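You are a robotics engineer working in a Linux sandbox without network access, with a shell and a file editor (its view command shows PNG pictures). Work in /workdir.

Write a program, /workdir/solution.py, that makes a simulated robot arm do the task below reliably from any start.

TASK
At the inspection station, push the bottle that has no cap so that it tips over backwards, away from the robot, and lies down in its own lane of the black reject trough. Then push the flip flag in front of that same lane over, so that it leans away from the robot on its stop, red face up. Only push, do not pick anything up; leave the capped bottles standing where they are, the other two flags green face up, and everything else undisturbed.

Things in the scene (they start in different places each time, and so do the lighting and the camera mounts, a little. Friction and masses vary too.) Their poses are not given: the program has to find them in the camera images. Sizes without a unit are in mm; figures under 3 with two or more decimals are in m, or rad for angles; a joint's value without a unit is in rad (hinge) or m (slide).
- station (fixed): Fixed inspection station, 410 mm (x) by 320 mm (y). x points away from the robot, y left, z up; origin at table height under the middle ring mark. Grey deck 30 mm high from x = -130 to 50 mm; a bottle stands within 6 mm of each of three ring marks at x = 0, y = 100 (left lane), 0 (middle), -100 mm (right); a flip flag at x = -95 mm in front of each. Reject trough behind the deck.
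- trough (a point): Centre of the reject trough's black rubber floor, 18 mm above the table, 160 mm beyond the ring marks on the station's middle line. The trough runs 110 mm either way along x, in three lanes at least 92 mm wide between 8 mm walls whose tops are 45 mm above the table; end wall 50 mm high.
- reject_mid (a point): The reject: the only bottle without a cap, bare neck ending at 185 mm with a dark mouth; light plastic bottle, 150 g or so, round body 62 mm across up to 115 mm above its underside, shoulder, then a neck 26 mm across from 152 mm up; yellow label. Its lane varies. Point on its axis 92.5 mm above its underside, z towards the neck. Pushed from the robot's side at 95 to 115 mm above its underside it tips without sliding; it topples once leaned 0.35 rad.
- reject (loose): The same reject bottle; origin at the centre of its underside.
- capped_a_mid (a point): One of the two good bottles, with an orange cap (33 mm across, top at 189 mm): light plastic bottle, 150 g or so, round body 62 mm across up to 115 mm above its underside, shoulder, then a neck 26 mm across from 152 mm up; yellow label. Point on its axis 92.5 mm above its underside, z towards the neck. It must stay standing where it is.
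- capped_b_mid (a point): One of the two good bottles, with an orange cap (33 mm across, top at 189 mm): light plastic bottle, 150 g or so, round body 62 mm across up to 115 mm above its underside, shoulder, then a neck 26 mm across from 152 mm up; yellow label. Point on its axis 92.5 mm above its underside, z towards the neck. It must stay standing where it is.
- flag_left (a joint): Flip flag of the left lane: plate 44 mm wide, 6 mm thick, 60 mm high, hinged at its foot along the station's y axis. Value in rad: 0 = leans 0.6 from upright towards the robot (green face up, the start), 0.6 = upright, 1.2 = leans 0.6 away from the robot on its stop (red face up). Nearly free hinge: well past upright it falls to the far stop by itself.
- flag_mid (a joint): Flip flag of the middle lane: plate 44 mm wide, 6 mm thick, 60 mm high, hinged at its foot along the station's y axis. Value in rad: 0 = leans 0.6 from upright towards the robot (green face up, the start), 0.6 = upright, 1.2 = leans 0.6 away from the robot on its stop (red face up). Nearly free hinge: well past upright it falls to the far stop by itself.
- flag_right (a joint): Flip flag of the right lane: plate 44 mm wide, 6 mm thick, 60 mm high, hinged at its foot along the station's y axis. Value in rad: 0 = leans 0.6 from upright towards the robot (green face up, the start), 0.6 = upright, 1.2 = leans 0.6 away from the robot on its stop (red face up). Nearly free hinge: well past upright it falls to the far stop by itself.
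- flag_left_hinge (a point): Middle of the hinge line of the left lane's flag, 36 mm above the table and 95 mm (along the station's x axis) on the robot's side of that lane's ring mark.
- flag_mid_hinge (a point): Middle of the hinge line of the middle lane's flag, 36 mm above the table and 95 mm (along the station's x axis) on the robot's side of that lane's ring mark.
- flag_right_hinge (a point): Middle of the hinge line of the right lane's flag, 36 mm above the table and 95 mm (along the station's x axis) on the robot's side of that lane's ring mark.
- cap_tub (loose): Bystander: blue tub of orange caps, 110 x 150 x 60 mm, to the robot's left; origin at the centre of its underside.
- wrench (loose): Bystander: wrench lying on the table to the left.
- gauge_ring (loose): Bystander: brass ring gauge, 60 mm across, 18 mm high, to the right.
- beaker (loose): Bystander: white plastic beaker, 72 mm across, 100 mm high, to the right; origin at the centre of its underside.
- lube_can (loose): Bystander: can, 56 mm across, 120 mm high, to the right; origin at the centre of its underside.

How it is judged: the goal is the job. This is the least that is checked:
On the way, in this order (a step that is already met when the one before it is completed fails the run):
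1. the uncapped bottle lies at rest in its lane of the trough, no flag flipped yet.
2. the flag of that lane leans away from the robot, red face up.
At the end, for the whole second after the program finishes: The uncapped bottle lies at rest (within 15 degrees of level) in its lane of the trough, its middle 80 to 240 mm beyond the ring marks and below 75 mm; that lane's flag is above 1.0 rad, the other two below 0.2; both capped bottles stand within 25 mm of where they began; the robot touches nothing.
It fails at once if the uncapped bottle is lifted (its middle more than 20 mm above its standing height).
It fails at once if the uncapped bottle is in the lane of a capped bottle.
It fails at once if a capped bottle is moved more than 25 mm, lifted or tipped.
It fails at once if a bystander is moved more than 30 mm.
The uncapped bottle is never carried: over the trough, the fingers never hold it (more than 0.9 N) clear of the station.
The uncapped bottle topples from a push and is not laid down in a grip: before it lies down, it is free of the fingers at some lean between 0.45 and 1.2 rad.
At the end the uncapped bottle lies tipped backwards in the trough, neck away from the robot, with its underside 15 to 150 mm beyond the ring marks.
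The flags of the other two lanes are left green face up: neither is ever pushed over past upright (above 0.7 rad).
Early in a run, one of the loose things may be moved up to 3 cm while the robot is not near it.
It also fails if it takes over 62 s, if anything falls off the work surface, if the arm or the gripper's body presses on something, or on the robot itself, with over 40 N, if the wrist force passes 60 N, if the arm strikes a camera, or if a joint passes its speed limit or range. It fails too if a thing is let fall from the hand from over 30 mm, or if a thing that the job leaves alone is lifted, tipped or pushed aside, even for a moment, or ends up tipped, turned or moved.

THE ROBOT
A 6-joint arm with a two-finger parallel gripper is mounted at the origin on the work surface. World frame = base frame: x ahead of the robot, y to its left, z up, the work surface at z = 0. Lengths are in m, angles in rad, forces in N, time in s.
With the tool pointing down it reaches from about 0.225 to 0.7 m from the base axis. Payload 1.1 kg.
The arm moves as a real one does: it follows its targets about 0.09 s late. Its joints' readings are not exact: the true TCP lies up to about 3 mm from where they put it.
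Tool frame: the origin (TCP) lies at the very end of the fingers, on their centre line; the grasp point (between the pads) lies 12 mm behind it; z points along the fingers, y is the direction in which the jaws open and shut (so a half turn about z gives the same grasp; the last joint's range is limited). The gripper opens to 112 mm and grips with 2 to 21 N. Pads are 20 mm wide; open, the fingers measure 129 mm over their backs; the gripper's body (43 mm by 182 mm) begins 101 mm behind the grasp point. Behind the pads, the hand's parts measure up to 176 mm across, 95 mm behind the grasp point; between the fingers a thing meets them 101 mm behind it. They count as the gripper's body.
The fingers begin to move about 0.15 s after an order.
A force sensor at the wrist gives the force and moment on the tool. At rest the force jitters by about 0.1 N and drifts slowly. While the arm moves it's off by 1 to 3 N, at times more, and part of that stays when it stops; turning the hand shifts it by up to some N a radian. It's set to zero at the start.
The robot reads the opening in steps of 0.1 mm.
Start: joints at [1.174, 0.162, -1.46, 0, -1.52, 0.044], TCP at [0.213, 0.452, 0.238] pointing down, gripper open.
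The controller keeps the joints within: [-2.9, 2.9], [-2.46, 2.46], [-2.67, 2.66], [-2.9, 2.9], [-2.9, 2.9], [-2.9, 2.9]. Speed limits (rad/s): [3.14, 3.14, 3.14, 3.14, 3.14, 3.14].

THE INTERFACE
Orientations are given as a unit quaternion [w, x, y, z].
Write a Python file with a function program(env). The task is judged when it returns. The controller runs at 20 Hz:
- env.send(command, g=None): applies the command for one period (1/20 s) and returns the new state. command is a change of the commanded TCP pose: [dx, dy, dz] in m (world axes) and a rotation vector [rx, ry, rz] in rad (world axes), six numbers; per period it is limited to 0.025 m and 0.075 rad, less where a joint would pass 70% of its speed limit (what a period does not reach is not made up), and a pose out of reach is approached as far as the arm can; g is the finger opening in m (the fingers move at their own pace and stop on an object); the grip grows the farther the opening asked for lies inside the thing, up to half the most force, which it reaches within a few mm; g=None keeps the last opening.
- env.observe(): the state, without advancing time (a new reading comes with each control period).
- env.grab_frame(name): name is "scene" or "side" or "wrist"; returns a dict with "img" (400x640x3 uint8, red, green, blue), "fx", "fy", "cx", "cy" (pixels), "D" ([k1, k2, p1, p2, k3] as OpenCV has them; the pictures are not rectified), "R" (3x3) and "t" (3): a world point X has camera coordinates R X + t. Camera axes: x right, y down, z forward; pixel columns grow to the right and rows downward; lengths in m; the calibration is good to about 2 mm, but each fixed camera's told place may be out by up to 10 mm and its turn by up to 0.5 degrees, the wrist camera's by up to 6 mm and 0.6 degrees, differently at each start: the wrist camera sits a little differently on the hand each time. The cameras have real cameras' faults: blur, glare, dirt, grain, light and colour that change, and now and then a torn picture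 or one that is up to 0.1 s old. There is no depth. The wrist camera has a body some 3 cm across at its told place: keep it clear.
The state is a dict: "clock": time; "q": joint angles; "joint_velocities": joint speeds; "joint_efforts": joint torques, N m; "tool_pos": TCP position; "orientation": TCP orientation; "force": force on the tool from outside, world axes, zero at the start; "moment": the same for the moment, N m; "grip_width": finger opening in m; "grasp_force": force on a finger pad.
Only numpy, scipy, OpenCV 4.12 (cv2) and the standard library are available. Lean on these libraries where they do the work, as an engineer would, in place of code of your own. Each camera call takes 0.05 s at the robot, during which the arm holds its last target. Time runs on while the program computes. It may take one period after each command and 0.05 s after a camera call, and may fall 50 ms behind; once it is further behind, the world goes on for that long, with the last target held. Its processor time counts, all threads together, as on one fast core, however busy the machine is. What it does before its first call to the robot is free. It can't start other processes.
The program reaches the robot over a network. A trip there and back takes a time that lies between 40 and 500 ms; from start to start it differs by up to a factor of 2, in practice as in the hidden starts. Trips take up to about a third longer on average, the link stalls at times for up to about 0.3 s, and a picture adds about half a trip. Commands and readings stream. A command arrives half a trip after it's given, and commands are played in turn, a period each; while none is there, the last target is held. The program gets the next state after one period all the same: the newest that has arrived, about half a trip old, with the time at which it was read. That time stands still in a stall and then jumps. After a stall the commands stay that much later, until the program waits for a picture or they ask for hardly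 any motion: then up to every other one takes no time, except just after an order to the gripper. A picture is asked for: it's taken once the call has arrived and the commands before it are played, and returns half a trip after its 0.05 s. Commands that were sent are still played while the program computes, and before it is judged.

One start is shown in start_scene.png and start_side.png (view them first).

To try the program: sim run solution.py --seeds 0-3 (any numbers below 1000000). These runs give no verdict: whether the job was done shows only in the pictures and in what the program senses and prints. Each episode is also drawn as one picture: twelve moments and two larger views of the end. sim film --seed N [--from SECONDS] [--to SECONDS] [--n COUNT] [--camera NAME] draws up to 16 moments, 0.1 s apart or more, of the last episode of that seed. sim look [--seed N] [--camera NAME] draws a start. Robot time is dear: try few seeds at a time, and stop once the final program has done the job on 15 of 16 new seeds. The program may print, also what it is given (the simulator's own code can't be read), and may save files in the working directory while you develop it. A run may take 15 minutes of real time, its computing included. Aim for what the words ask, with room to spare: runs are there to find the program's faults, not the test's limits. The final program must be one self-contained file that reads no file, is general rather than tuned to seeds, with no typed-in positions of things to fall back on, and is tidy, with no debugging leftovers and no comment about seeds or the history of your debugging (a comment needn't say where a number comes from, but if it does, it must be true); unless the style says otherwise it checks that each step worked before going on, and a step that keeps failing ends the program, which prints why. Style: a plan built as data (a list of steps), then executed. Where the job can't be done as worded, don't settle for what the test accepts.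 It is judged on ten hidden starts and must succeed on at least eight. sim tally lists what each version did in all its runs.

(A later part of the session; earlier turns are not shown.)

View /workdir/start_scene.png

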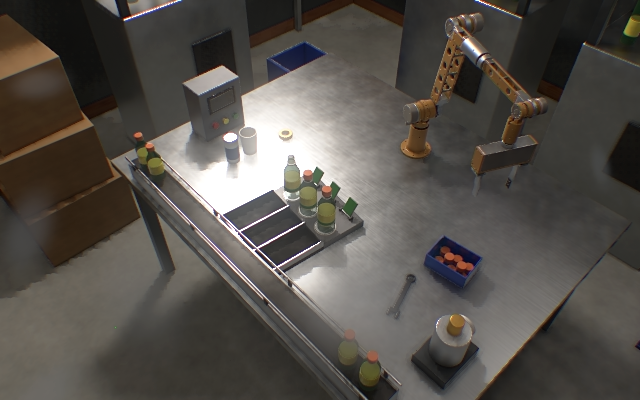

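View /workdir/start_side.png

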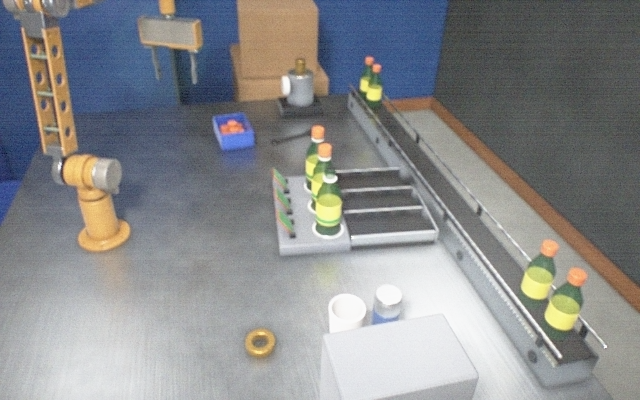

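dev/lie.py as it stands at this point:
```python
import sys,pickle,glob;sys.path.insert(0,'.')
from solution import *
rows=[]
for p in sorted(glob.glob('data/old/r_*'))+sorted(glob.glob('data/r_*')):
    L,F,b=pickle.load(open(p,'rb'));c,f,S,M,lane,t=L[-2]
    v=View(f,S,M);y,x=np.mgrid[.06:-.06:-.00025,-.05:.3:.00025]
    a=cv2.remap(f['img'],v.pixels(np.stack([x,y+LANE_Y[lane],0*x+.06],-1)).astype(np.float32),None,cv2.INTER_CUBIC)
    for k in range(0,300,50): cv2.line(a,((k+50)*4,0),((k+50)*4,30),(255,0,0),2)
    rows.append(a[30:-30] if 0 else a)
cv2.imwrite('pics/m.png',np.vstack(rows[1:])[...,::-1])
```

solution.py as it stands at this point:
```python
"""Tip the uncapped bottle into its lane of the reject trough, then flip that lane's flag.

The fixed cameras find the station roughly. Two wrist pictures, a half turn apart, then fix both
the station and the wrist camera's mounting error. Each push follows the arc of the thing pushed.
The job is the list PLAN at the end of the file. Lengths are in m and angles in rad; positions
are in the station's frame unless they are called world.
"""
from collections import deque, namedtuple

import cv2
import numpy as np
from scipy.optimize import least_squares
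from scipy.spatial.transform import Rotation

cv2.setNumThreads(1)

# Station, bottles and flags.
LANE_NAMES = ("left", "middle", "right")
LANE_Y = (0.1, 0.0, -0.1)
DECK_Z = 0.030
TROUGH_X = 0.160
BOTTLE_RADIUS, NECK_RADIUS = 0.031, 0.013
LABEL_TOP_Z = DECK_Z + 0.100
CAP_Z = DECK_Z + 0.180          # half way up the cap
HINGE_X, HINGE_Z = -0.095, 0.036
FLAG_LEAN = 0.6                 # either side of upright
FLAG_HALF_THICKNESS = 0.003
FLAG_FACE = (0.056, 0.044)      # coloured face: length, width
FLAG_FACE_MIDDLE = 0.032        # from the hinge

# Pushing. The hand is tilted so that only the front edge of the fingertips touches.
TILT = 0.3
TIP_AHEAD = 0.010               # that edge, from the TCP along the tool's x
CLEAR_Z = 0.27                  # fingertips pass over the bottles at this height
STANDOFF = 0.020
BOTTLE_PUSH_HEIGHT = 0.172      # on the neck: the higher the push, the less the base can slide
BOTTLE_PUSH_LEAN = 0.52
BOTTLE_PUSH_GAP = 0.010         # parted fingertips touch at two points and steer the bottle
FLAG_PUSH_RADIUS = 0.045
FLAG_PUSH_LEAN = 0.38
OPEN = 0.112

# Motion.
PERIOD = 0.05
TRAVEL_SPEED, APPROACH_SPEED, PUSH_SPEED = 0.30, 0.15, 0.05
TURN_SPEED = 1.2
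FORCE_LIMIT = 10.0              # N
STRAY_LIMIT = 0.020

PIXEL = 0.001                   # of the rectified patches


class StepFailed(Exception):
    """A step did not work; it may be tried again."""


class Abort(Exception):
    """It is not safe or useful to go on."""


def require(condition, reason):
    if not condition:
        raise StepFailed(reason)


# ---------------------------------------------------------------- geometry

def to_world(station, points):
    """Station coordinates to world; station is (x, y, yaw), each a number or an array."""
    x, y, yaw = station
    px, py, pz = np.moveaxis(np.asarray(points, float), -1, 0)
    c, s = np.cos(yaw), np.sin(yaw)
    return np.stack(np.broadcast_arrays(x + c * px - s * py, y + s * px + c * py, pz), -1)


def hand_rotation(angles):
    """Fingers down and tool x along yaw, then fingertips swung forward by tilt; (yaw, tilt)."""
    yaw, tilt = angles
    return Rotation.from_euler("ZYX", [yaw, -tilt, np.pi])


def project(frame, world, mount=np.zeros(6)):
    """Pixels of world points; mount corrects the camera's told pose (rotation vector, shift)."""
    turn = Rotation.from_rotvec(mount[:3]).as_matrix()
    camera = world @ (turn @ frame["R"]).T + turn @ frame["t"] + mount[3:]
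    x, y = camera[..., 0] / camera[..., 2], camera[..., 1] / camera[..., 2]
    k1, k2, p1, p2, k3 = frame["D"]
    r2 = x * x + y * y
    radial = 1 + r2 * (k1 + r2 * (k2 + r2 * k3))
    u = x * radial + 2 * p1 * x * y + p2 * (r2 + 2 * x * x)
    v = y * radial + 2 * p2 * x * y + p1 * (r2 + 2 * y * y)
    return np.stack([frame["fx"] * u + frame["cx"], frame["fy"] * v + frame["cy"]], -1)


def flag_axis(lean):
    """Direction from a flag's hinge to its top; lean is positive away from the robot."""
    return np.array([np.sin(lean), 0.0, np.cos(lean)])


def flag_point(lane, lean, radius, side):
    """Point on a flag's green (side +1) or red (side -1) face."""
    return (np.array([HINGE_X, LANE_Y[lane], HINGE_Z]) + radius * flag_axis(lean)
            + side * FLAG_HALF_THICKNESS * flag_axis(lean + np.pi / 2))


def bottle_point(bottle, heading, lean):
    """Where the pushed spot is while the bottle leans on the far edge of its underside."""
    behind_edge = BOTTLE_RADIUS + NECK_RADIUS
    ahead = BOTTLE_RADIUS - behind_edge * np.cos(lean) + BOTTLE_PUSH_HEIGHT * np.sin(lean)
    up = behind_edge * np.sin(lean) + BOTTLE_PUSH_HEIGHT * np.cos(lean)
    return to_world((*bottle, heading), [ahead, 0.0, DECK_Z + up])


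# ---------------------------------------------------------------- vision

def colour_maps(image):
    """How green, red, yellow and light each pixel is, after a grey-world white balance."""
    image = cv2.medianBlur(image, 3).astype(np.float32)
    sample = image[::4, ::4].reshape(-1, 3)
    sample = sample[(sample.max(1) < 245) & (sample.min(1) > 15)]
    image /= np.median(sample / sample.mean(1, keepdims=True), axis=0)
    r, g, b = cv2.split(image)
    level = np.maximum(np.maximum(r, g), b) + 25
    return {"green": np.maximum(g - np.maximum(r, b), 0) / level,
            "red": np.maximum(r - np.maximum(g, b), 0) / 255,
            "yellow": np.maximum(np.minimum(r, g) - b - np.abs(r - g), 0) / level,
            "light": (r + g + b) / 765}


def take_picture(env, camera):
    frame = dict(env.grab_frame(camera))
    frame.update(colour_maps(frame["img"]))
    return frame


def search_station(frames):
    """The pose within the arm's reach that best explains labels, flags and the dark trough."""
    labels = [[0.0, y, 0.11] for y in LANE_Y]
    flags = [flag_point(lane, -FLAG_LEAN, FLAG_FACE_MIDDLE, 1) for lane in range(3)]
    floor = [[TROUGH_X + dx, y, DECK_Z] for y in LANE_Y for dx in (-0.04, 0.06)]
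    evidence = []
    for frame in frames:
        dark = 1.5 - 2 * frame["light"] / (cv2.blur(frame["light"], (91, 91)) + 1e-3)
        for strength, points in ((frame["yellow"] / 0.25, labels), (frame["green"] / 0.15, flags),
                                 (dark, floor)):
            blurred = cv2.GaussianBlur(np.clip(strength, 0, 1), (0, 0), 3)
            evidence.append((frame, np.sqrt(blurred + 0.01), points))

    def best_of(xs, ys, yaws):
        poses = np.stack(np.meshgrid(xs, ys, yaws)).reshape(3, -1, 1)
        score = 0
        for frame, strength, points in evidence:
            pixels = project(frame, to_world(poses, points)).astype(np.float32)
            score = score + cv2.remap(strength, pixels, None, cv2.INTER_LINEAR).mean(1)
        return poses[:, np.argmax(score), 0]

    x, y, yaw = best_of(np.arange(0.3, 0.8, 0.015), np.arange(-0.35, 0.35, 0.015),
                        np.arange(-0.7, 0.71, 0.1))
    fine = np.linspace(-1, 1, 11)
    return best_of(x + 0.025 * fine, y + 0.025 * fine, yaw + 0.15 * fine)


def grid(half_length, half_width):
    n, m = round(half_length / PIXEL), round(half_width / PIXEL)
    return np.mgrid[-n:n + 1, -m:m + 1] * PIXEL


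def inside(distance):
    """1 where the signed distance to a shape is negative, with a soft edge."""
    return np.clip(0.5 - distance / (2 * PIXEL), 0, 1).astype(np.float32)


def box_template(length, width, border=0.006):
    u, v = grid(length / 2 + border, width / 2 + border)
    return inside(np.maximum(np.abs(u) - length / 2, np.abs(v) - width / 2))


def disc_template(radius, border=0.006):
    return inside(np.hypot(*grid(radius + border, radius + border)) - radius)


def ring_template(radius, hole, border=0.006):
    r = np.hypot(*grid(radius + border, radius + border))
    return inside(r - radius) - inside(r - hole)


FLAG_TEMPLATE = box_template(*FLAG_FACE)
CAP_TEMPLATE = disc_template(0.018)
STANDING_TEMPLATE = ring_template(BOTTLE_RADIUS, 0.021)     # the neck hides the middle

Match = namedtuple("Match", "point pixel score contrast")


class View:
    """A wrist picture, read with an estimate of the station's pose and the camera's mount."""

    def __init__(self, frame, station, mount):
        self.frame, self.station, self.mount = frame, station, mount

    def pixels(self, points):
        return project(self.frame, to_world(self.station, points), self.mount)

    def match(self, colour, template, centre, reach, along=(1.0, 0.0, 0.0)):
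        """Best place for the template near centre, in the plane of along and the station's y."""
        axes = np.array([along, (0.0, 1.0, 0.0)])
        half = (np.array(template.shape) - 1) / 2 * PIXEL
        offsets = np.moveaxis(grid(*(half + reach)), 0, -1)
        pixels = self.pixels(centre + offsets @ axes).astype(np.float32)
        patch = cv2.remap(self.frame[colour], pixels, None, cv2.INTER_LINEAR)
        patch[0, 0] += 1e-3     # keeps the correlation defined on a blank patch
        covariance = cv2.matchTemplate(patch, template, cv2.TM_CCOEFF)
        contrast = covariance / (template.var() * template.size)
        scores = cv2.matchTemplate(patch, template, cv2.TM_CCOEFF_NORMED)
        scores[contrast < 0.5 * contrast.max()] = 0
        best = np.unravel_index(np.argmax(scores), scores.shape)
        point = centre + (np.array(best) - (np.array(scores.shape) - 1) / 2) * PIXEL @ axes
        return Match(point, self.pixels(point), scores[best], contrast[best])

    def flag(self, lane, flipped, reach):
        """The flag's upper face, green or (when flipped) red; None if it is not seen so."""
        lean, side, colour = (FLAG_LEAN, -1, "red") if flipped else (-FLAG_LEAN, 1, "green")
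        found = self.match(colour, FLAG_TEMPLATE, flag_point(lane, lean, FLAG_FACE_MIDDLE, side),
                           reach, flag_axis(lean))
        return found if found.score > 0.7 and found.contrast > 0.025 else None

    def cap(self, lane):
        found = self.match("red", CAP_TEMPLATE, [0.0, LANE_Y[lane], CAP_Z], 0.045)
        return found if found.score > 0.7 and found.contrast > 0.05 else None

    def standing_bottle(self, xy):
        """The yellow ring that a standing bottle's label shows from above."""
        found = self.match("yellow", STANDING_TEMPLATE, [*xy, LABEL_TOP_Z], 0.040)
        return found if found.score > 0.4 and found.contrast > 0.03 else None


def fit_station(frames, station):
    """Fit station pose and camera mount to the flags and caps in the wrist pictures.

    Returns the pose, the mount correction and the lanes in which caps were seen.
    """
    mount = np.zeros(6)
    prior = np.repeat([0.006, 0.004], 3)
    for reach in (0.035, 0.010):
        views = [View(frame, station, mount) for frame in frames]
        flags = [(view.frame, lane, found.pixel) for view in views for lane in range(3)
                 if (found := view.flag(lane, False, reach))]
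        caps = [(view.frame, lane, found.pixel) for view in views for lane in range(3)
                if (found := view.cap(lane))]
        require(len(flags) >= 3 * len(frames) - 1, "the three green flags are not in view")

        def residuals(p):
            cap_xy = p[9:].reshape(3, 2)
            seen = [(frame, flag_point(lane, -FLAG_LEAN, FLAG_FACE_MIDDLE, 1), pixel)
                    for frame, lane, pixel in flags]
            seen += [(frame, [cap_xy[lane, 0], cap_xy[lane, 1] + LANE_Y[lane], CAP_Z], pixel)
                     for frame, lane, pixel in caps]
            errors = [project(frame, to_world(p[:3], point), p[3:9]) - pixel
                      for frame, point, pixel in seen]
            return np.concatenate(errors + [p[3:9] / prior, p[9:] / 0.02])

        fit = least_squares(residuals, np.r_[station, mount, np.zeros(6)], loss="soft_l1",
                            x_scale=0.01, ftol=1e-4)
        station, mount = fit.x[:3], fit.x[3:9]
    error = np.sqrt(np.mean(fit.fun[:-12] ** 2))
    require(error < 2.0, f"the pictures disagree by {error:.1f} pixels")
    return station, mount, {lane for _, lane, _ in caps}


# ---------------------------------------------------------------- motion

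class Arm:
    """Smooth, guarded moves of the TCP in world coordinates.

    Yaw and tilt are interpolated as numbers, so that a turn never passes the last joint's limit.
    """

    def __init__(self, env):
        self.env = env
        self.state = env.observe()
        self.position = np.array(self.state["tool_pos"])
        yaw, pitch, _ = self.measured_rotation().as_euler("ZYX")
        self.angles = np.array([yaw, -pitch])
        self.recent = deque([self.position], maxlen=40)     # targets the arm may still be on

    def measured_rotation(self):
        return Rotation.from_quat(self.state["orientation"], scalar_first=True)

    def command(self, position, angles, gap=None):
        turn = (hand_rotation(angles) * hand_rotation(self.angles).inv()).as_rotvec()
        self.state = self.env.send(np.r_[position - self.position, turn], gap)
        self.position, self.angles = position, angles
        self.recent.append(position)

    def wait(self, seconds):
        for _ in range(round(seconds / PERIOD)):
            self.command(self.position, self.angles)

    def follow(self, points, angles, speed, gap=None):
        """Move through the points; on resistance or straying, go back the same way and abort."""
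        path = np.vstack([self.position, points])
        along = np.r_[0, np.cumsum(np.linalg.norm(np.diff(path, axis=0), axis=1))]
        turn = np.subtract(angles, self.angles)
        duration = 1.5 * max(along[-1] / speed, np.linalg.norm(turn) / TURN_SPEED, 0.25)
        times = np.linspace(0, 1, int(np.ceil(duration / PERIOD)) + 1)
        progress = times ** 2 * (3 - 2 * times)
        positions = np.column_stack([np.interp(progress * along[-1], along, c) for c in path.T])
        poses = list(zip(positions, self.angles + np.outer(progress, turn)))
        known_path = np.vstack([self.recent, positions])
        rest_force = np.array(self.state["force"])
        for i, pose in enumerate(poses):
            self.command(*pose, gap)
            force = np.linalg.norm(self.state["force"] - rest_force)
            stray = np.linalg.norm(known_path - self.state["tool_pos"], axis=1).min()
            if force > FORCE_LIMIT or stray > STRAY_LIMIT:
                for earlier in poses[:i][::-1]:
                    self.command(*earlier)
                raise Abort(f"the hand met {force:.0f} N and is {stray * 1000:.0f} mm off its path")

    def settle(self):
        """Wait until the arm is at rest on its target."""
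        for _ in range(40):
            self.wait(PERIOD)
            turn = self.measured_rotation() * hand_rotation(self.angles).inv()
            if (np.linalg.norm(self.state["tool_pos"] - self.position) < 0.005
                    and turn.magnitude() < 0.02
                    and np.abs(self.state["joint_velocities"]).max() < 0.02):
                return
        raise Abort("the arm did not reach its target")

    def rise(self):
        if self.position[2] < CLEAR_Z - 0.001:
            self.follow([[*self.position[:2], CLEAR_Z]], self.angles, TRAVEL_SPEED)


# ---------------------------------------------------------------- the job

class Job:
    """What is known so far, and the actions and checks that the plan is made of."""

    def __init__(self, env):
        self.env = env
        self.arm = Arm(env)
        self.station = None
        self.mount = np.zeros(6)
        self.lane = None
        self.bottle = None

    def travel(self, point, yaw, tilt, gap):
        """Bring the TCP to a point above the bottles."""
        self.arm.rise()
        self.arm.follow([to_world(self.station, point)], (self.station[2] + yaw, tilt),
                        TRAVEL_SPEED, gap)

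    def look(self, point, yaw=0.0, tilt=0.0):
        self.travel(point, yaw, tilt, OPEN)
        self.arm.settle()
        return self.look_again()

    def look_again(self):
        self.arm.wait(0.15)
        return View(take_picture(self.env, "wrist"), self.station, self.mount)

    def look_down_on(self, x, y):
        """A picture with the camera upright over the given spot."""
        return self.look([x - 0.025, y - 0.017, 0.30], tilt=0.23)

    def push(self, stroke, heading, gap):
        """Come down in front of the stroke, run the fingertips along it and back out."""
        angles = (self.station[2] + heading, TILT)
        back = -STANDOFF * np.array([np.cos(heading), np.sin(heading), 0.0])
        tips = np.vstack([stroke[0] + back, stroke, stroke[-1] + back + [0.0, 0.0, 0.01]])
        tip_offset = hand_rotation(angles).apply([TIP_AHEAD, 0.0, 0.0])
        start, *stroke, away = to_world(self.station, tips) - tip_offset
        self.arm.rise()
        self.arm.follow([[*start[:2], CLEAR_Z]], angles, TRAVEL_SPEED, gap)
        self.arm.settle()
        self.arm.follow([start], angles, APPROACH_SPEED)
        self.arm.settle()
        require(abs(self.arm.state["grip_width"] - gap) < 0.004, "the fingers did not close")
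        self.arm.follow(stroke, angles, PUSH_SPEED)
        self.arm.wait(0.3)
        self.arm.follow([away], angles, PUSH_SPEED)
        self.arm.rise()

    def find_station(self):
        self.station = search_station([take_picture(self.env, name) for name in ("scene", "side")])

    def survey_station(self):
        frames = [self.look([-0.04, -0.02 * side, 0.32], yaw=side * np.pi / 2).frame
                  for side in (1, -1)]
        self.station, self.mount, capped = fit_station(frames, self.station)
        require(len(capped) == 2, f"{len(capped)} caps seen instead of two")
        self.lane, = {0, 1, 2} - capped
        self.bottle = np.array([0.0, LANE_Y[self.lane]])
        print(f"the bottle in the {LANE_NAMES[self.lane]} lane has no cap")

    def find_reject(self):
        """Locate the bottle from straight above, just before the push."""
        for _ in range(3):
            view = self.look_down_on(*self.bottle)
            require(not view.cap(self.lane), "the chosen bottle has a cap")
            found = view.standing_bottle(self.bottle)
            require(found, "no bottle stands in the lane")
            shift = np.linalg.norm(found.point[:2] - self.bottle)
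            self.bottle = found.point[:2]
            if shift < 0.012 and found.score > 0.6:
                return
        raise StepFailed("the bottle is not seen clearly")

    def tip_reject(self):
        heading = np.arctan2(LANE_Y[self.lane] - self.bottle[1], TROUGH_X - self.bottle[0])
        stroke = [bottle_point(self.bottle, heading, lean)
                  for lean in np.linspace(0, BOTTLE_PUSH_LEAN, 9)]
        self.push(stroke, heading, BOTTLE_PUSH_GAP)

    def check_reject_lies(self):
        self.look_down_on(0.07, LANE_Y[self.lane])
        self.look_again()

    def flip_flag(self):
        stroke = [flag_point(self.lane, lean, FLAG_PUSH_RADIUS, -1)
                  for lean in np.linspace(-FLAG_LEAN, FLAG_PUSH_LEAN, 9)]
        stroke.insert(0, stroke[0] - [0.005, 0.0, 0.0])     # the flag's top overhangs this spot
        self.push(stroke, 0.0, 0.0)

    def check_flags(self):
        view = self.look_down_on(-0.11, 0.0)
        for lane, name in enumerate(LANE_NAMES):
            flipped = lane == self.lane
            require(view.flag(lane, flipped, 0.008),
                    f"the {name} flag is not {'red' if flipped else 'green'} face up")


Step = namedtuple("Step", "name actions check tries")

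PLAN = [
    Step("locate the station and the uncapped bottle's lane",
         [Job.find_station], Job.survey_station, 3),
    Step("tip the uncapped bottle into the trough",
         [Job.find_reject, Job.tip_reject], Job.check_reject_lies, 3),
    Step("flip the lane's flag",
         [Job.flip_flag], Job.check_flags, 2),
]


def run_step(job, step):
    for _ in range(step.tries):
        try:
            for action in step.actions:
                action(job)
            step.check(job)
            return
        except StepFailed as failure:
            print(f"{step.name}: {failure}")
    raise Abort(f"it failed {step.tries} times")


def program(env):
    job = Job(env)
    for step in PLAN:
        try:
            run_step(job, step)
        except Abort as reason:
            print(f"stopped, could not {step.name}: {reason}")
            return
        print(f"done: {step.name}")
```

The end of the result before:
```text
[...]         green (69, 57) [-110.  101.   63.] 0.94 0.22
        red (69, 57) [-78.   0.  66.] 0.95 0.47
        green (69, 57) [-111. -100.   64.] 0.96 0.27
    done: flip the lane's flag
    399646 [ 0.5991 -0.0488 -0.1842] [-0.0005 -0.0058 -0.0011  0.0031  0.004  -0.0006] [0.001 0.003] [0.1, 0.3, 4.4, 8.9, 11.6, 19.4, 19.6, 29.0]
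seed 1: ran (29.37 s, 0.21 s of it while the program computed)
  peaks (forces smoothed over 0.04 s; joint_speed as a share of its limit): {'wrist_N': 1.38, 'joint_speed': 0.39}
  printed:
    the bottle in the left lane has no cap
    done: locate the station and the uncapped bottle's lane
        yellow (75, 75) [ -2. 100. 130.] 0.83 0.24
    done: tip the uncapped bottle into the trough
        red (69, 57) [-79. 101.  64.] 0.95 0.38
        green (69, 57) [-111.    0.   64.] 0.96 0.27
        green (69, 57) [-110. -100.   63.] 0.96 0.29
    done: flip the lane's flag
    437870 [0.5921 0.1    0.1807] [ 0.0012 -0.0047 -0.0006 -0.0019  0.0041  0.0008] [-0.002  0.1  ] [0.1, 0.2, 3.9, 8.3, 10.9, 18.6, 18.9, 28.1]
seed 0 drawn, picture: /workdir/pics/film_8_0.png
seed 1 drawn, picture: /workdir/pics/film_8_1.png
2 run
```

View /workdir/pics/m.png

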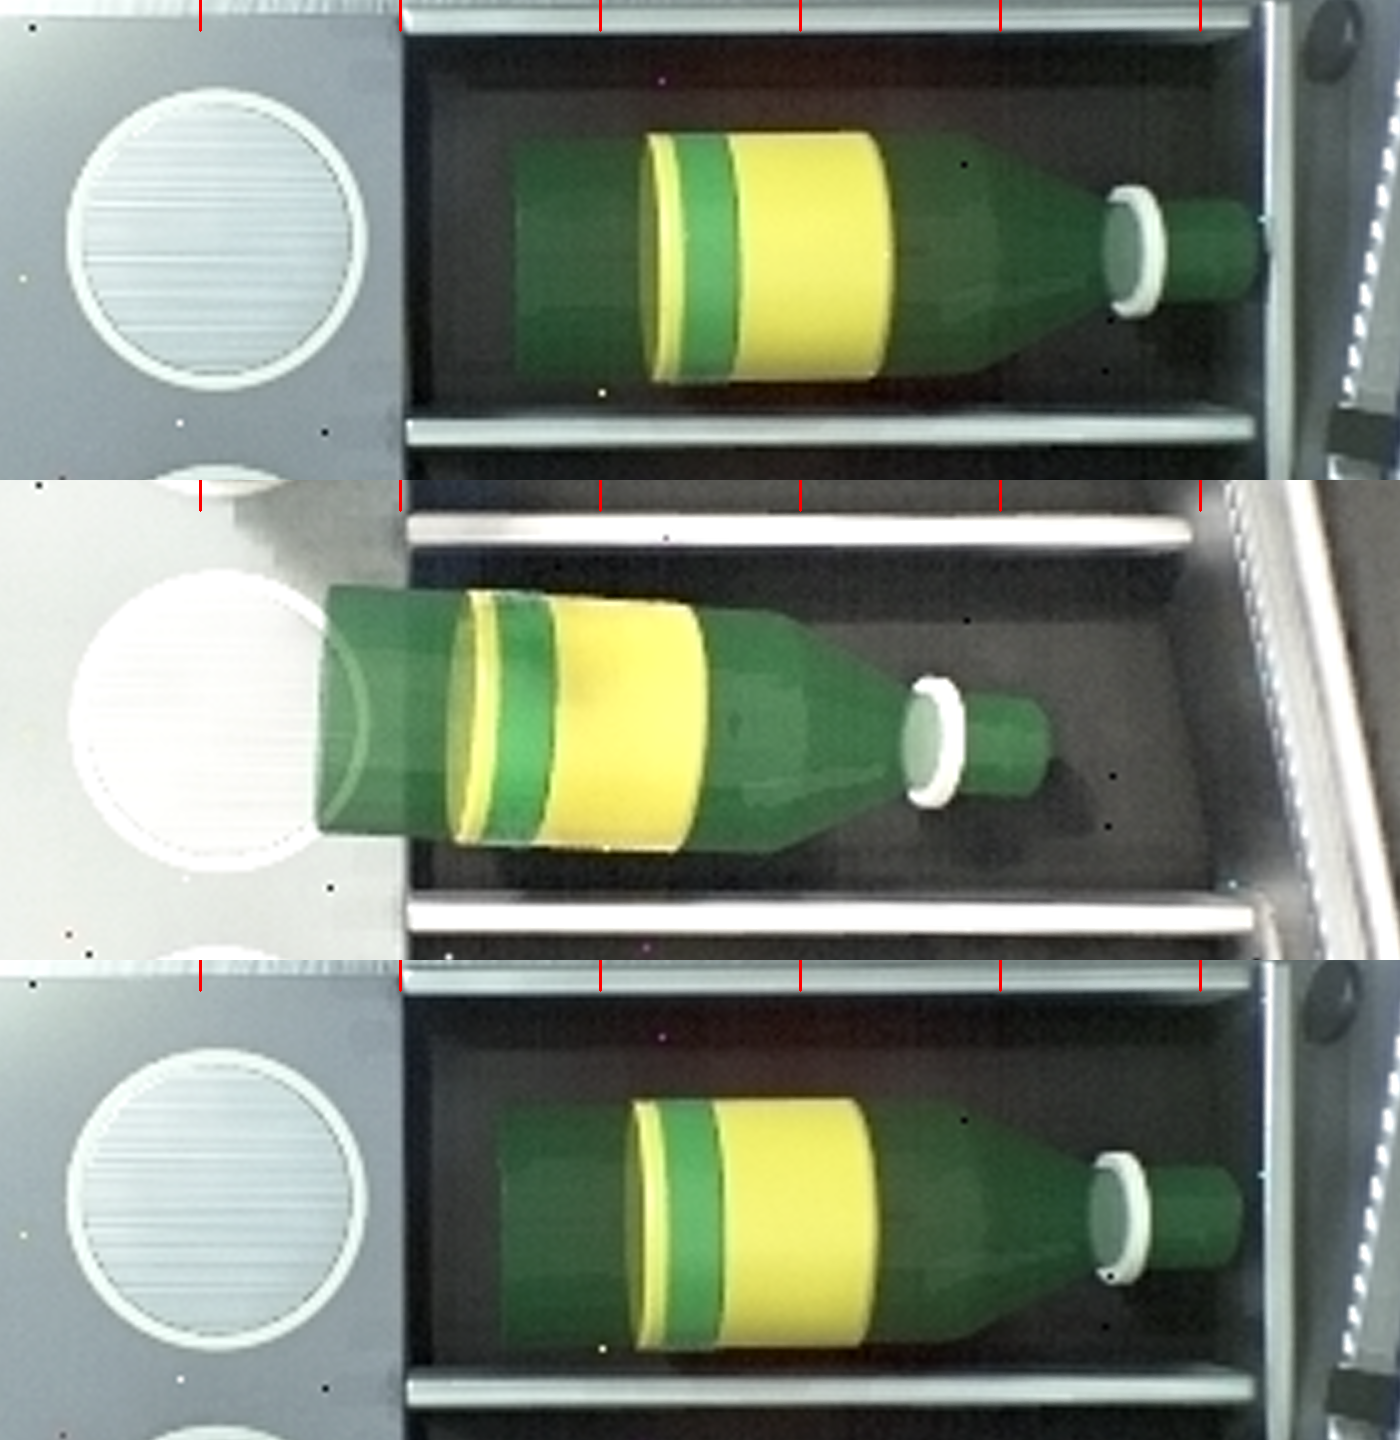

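```bash
cd /workdir; python3 - <<'E'
s=open('solution.py').read()
def rep(a,b):
    global s
    assert a in s,a
    s=s.replace(a,b)
rep('LABEL_TOP_Z = DECK_Z + 0.100\n','''LABEL_BANDS = ((0.034, 0.040), (0.053, 0.091))      # yellow, above the bottle's underside
LABEL_MIDDLE = (LABEL_BANDS[0][0] + LABEL_BANDS[1][1]) / 2
LABEL_TOP_Z = DECK_Z + LABEL_BANDS[1][1]
LYING_LABEL_Z = 0.065
''')
rep('''FLAG_TEMPLATE = ''','''def label_template():
    """The label of a bottle that lies along x, neck forward."""
    u, v = grid(0.038, BOTTLE_RADIUS + 0.008)
    return sum(inside(np.maximum(np.abs(u + LABEL_MIDDLE - (low + high) / 2) - (high - low) / 2,
                                 np.abs(v) - BOTTLE_RADIUS)) for low, high in LABEL_BANDS)


FLAG_TEMPLATE = ''')
rep('''# the neck hides the middle
''','''# the neck hides the middle
LYING_TEMPLATE = label_template()
''')
rep('''        return found if found.score > 0.4 and found.contrast > 0.03 else None
''','''        return found if found.score > 0.4 and found.contrast > 0.03 else None

    def lying_bottle(self, lane):
        """The x, y of the underside of a bottle that lies along the lane, or None."""
        found = self.match("yellow", LYING_TEMPLATE, [TROUGH_X - 0.03, LANE_Y[lane], LYING_LABEL_Z],
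                           np.array([0.075, 0.030]))
        if found.score > 0.62 and found.contrast > 0.05:
            return found.point[:2] - [LABEL_MIDDLE, 0.0]
        return None
''')
rep('''        self.look_down_on(0.07, LANE_Y[self.lane])
        self.look_again()
''','''        """Watch the lane until two pictures in a row show the bottle lying in the same place."""
        before = self.look_down_on(0.08, LANE_Y[self.lane]).lying_bottle(self.lane)
        for _ in range(8):
            self.arm.wait(0.3)
            now = self.look_again().lying_bottle(self.lane)
            if before is not None and now is not None and np.abs(now - before).max() < 0.0015:
                if now[0] < 0.015 or abs(now[1] - LANE_Y[self.lane]) > 0.025:
                    raise Abort("the bottle has fallen but is not properly in its lane")
                print(f"it lies with its underside {now[0] * 1000:.0f} mm beyond the ring marks")
                return
            before = now
        raise StepFailed("the bottle is not seen lying at rest in its lane")
''')
rep('''        self.station = search_station([take_picture(self.env, name) for name in ("scene", "side")])
''','''        """Rough pose; on a further try the earlier wrist pictures count as well."""
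        fixed = [take_picture(self.env, name) for name in ("scene", "side")]
        self.station = search_station(fixed + self.survey)
''')
rep('''        frames = [self.look([-0.04, -0.02 * side, 0.32], yaw=side * np.pi / 2).frame
                  for side in (1, -1)]
        self.station, self.mount, capped = fit_station(frames, self.station)
''','''        self.survey = [self.look([-0.04, -0.02 * side, 0.32], yaw=side * np.pi / 2).frame
                       for side in (1, -1)]
        self.station, self.mount, capped = fit_station(self.survey, self.station)
''')
rep('''        self.station = None
''','''        self.survey = []
        self.station = None
''')
rep(''' face up")

''',''' face up")

    def check_capped_stand(self):
        view = self.look_again()
        for lane in {0, 1, 2} - {self.lane}:
            require(view.cap(lane), f"the {LANE_NAMES[lane]} bottle is not seen standing")

''')
rep('''Job.check_flags, 2),
''','''Job.check_flags, 3),
    Step("confirm that the capped bottles still stand",
         [], Job.check_capped_stand, 2),
''')
open('solution.py','w').write(s)
E
cat > dev/t3.py <<'E'
import sys,pickle,glob;sys.path.insert(0,'.')
from solution import *
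for p in sorted(glob.glob('data/old/r_*'))+sorted(glob.glob('data/r_*')):
    L,F,b=pickle.load(open(p,'rb'));c,f,S,M,lane,t=L[-2];f.update(colour_maps(f['img']))
    v=View(f,S,M);m=v.match("yellow", LYING_TEMPLATE, [.13, LANE_Y[lane], .065],np.array([0.075, 0.030]))
    print(v.lying_bottle(lane),m.score,m.contrast,v.standing_bottle([0.03,LANE_Y[lane]]))
E
python3 dev/t3.py; sim film --seed 0 --from 14.6 --to 17.2 --n 16 --camera wrist;  sim film --seed 0 --from 23.3 --to 26.5 --n 16 --camera wrist
```

View /workdir/pics/part_5_0.png

View /workdir/pics/part_6_0.png

```text
None 0.41345972 0.12984075 Match(point=array([0.038, 0.003, 0.121]), pixel=array([319.95739059, 230.50997125]), score=np.float32(0.57162386), contrast=np.float32(0.18686035))
[0.0805 0.097 ] 0.81925756 0.27671495 None
[0.0335 0.001 ] 0.8789564 0.3219066 None
[0.0765 0.095 ] 0.8338386 0.28161728 None
picture: /workdir/pics/part_5_0.png
picture: /workdir/pics/part_6_0.png
```

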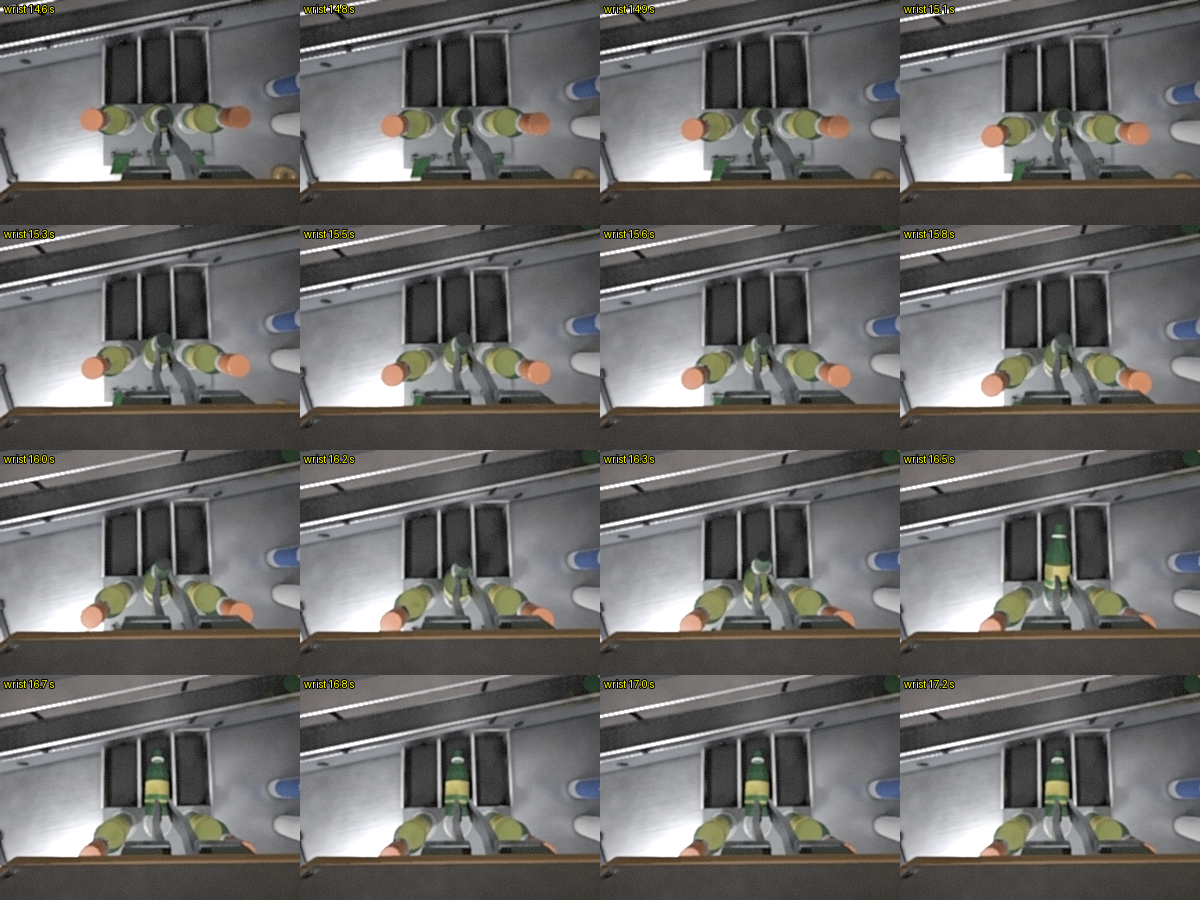

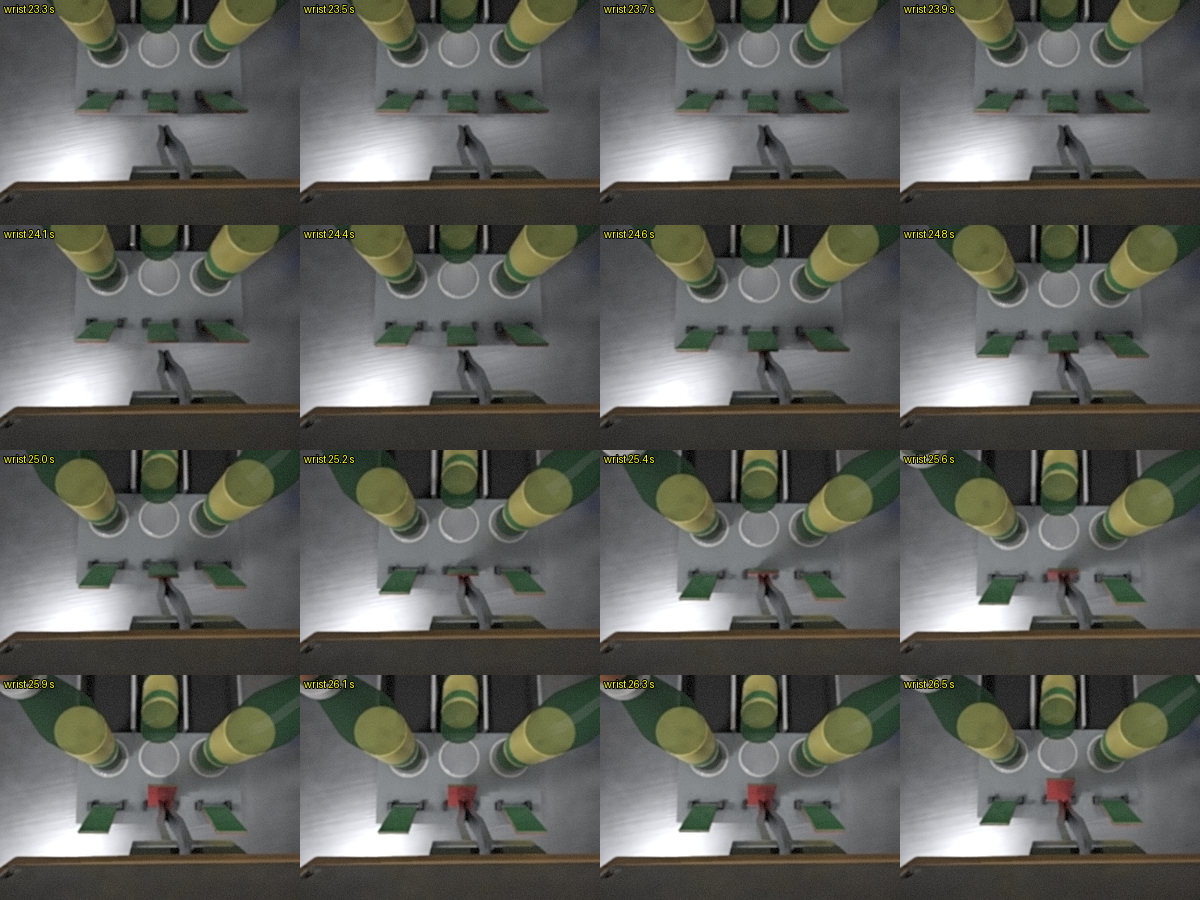

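```bash
cd /workdir; cat > dev/kin.py <<'E'
import pickle,glob,numpy as np
F=np.vstack([pickle.load(open(p,'rb'))[1] for p in glob.glob('data/r_*')]);q=F[:,10:16]
m=np.abs(q[:,3])<.02;F=F[m];q=q[m]
a1=q[:,1];a2=a1-q[:,2];a3=a2-q[:,4]
r=np.hypot(F[:,1],F[:,2]);z=F[:,3]
c=lambda a:[np.sin(a),np.cos(a)]
A=np.vstack([np.c_[np.sin(a1),np.sin(a2),np.cos(a2),np.sin(a3),0*r],np.c_[np.cos(a1),np.cos(a2),-np.sin(a2),np.cos(a3),1+0*r]])
x=np.linalg.lstsq(A,np.r_[r,z],rcond=None)[0];print(x,np.abs(A@x-np.r_[r,z]).max(),F[:,12].max())
L=x[0]+np.hypot(x[1],x[2])
for zz,t in((.32,0),(.30,.23),(.30,.4),(.27,.3),(.2,.3)):
    print(zz,t,np.sqrt(L**2-(zz+x[3]*np.cos(t)-x[4])**2)+x[3]*np.sin(t))
E
python3 dev/kin.py; cat solution.py dev/tail.py > dev/logged.py; sim run dev/logged.py --seeds 2-7
```

```text
[ 3.83294557e-01  4.38949210e-01 -1.29717763e-05  3.15338051e-01
  1.97621598e-01] 0.00079582495888747 -1.035547343187371
0.32 0 0.6960525259746354
0.3 0.23 0.784958179304232
0.3 0.4 0.8451377683462704
0.27 0.3 0.825639228825385
0.2 0.3 0.857317164459734
seed 2: ran (30.56 s, 0.27 s of it while the program computed)
  peaks (forces smoothed over 0.04 s; joint_speed as a share of its limit): {'wrist_N': 1.45, 'joint_speed': 0.41}
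  printed:
    the bottle in the middle lane has no cap
    done: locate the station and the uncapped bottle's lane
        yellow (75, 75) [ -2.   1. 121.] 0.89 0.25
        yellow (77, 79) [ 99. -10.  65.] 0.78 0.21
        yellow (77, 79) [ 99. -10.  65.] 0.8 0.22
    it lies with its underside 37 mm beyond the ring marks
    done: tip the uncapped bottle into the trough
        green (69, 57) [-111.  101.   64.] 0.92 0.16
        red (69, 57) [-78.   0.  67.] 0.94 0.15
        green (69, 57) [-109. -101.   62.] 0.94 0.24
    done: flip the lane's flag
        red (49, 49) [  4. 104. 210.] 0.93 0.18
        red (49, 49) [   1. -100.  210.] 0.91 0.19
    done: confirm that the capped bottles still stand
    410527 [ 0.5769 -0.0429 -0.1616] [0.0006 0.0024 0.0005 0.0021 0.0051 0.0004] [-0.002  0.001] [0.1, 0.3, 4.3, 8.8, 11.6, 19.4, 20.0, 28.9, 29.2]
seed 3: ran (30.99 s, 0.24 s of it while the program computed)
  peaks (forces smoothed over 0.04 s; joint_speed as a share of its limit): {'wrist_N': 1.49, 'joint_speed': 0.46}
  printed:
    the bottle in the right lane has no cap
    done: locate the station and the uncapped bottle's lane
        yellow (75, 75) [  0. -99. 121.] 0.96 0.36
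        yellow (77, 79) [  94. -100.   65.] 0.83 0.25
        yellow (77, 79) [  94. -100.   65.] 0.83 0.25
    it lies with its underside 32 mm beyond the ring marks
    done: tip the uncapped bottle into the trough
        green (69, 57) [-110.  101.   63.] 0.92 0.29
        green (69, 57) [-110.    1.   63.] 0.93 0.29
        red (69, 57) [-77. -99.  67.] 0.95 0.14
    done: flip the lane's flag
        red (49, 49) [  0. 102. 210.] 0.94 0.19
        red (49, 49) [  7.  -2. 210.] 0.95 0.22
    done: confirm that the capped bottles still stand
    441960 [ 0.5659 -0.0566  0.0377] [ 0.0015 -0.005  -0.0011  0.0025  0.0025 -0.0022] [ 0.    -0.099] [0.1, 0.3, 4.5, 9.1, 11.8, 19.7, 20.3, 29.3, 29.7]
seed 4: ran (30.99 s, 0.28 s of it while the program computed)
  peaks (forces smoothed over 0.04 s; joint_speed as a share of its limit): {'wrist_N': 1.52, 'joint_speed': 0.39}
  printed:
    the bottle in the left lane has no cap
    done: locate the station and the uncapped bottle's lane
        yellow (75, 75) [  2.  98. 121.] 0.9 0.22
        yellow (77, 79) [94. 96. 65.] 0.85 0.27
        yellow (77, 79) [94. 96. 65.] 0.85 0.27
    it lies with its underside 32 mm beyond the ring marks
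    done: tip the uncapped bottle into the trough
        red (69, 57) [-78. 100.  66.] 0.94 0.39
        green (69, 57) [-111.    0.   64.] 0.96 0.28
        green (69, 57) [-111. -100.   64.] 0.95 0.3
    done: flip the lane's flag
        red (49, 49) [  5.   0. 210.] 0.94 0.34
        red (49, 49) [  0. -99. 210.] 0.9 0.31
    done: confirm that the capped bottles still stand
    398660 [ 0.618   0.0047 -0.1573] [-0.0001 -0.0011 -0.0004  0.0009 -0.001   0.0035] [0.002 0.098] [0.1, 0.3, 4.5, 9.1, 11.8, 19.5, 20.2, 29.3, 29.7]
seed 5: ran (29.57 s, 0.23 s of it while the program computed)
  peaks (forces smoothed over 0.04 s; joint_speed as a share of its limit): {'wrist_N': 2.18, 'joint_speed': 0.39}
  printed:
    the bottle in the middle lane has no cap
    done: locate the station and the uncapped bottle's lane
        yellow (75, 75) [ -4.   4. 121.] 0.94 0.38
        yellow (77, 79) [95. -1. 65.] 0.76 0.26
        yellow (77, 79) [95. -1. 65.] 0.76 0.26
    it lies with its underside 32 mm beyond the ring marks
    done: tip the uncapped bottle into the trough
        green (69, 57) [-110.  100.   63.] 0.94 0.29
        red (69, 57) [-78.   0.  66.] 0.94 0.31
        green (69, 57) [-111. -100.   64.] 0.94 0.3
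    done: flip the lane's flag
        red (49, 49) [ -2. 101. 210.] 0.93 0.3
        red (49, 49) [  1. -97. 210.] 0.9 0.31
    done: confirm that the capped bottles still stand
    446582 [ 0.6093  0.0692 -0.0852] [ 0.0041  0.0002 -0.0003  0.0027 -0.0024  0.0009] [-0.004  0.004] [0.1, 0.2, 4.0, 8.4, 11.0, 18.6, 19.1, 28.0, 28.3]
seed 6: ran (31.0 s, 0.16 s of it while the program computed)
  peaks (forces smoothed over 0.04 s; joint_speed as a share of its limit): {'wrist_N': 1.31, 'joint_speed': 0.4}
  printed:
    the bottle in the middle lane has no cap
    done: locate the station and the uncapped bottle's lane
        yellow (75, 75) [  3.  -4. 121.] 0.88 0.19
        yellow (77, 79) [96.  9. 65.] 0.78 0.22
        yellow (77, 79) [96.  9. 65.] 0.77 0.22
    it lies with its underside 34 mm beyond the ring marks
    done: tip the uncapped bottle into the trough
        green (69, 57) [-111.  101.   64.] 0.92 0.23
        red (69, 57) [-78.   0.  67.] 0.83 0.19
        green (69, 57) [-111. -100.   64.] 0.95 0.25
    done: flip the lane's flag
        red (49, 49) [  8. 103. 210.] 0.9 0.28
        red (49, 49) [ -2. -98. 210.] 0.92 0.24
    done: confirm that the capped bottles still stand
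    416489 [ 0.5934 -0.0326 -0.0429] [ 0.003  -0.0015 -0.0005  0.0029  0.004  -0.0027] [ 0.003 -0.004] [0.1, 0.2, 4.6, 9.1, 11.8, 19.7, 20.4, 29.4, 29.7]
seed 7: ran (29.92 s, 0.21 s of it while the program computed)
  peaks (forces smoothed over 0.04 s; joint_speed as a share of its limit): {'wrist_N': 3.03, 'joint_speed': 0.44}
  printed:
    the bottle in the right lane has no cap
    done: locate the station and the uncapped bottle's lane
        red (49, 49) [  -4. -101.  210.] 0.39 0.02
        yellow (75, 75) [  -3. -101.  121.] 0.97 0.32
        yellow (77, 79) [  84. -116.   65.] 0.67 0.15
        yellow (77, 79) [  84. -116.   65.] 0.71 0.16
    it lies with its underside 22 mm beyond the ring marks
    done: tip the uncapped bottle into the trough
        green (69, 57) [-111.  100.   64.] 0.95 0.26
        green (69, 57) [-111.    0.   64.] 0.94 0.27
        red (69, 57) [ -77. -100.   67.] 0.93 0.27
    done: flip the lane's flag
        red (49, 49) [ -3. 104. 210.] 0.75 0.12
        red (49, 49) [  6.   0. 210.] 0.93 0.2
    done: confirm that the capped bottles still stand
    408923 [ 0.5983  0.0895 -0.1003] [-0.0016 -0.0005 -0.0001  0.      0.0017 -0.0007] [-0.003 -0.101] [0.1, 0.2, 3.9, 8.3, 10.9, 18.7, 19.3, 28.3, 28.6]
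seed 2 drawn, picture: /workdir/pics/film_14_2.png
seed 3 drawn, picture: /workdir/pics/film_14_3.png
seed 4 drawn, picture: /workdir/pics/film_14_4.png
seed 5 drawn, picture: /workdir/pics/film_14_5.png
seed 6 drawn, picture: /workdir/pics/film_14_6.png
seed 7 drawn, picture: /workdir/pics/film_14_7.png
6 run
```

```bash
cd /workdir; cat > dev/lie.py <<'E'
import sys,pickle,glob,os;sys.path.insert(0,'.')
from solution import *
rows=[]
for p in sorted(glob.glob('data/r_*'),key=os.path.getmtime)[-int(sys.argv[1]):]:
    L,F,b=pickle.load(open(p,'rb'));c,f,S,M,lane,t=L[-3]
    v=View(f,S,M);y,x=np.mgrid[.07:-.07:-.0005,-.05:.3:.0005]
    a=cv2.remap(f['img'],v.pixels(np.stack([x,y+LANE_Y[lane],0*x+.055],-1)).astype(np.float32),None,cv2.INTER_CUBIC)
    for k in range(0,300,50): cv2.line(a,((k+50)*2,0),((k+50)*2,15),(255,0,0),2)
    cv2.putText(a,p[7:13],(5,40),0,.6,(255,0,255),2)
    rows.append(a)
cv2.imwrite('pics/m.png',np.hstack([np.vstack(rows[::2]),np.vstack(rows[1::2])])[...,::-1])
E
python3 dev/lie.py 6
```

View /workdir/pics/m.png

View /workdir/pics/film_14_7.png

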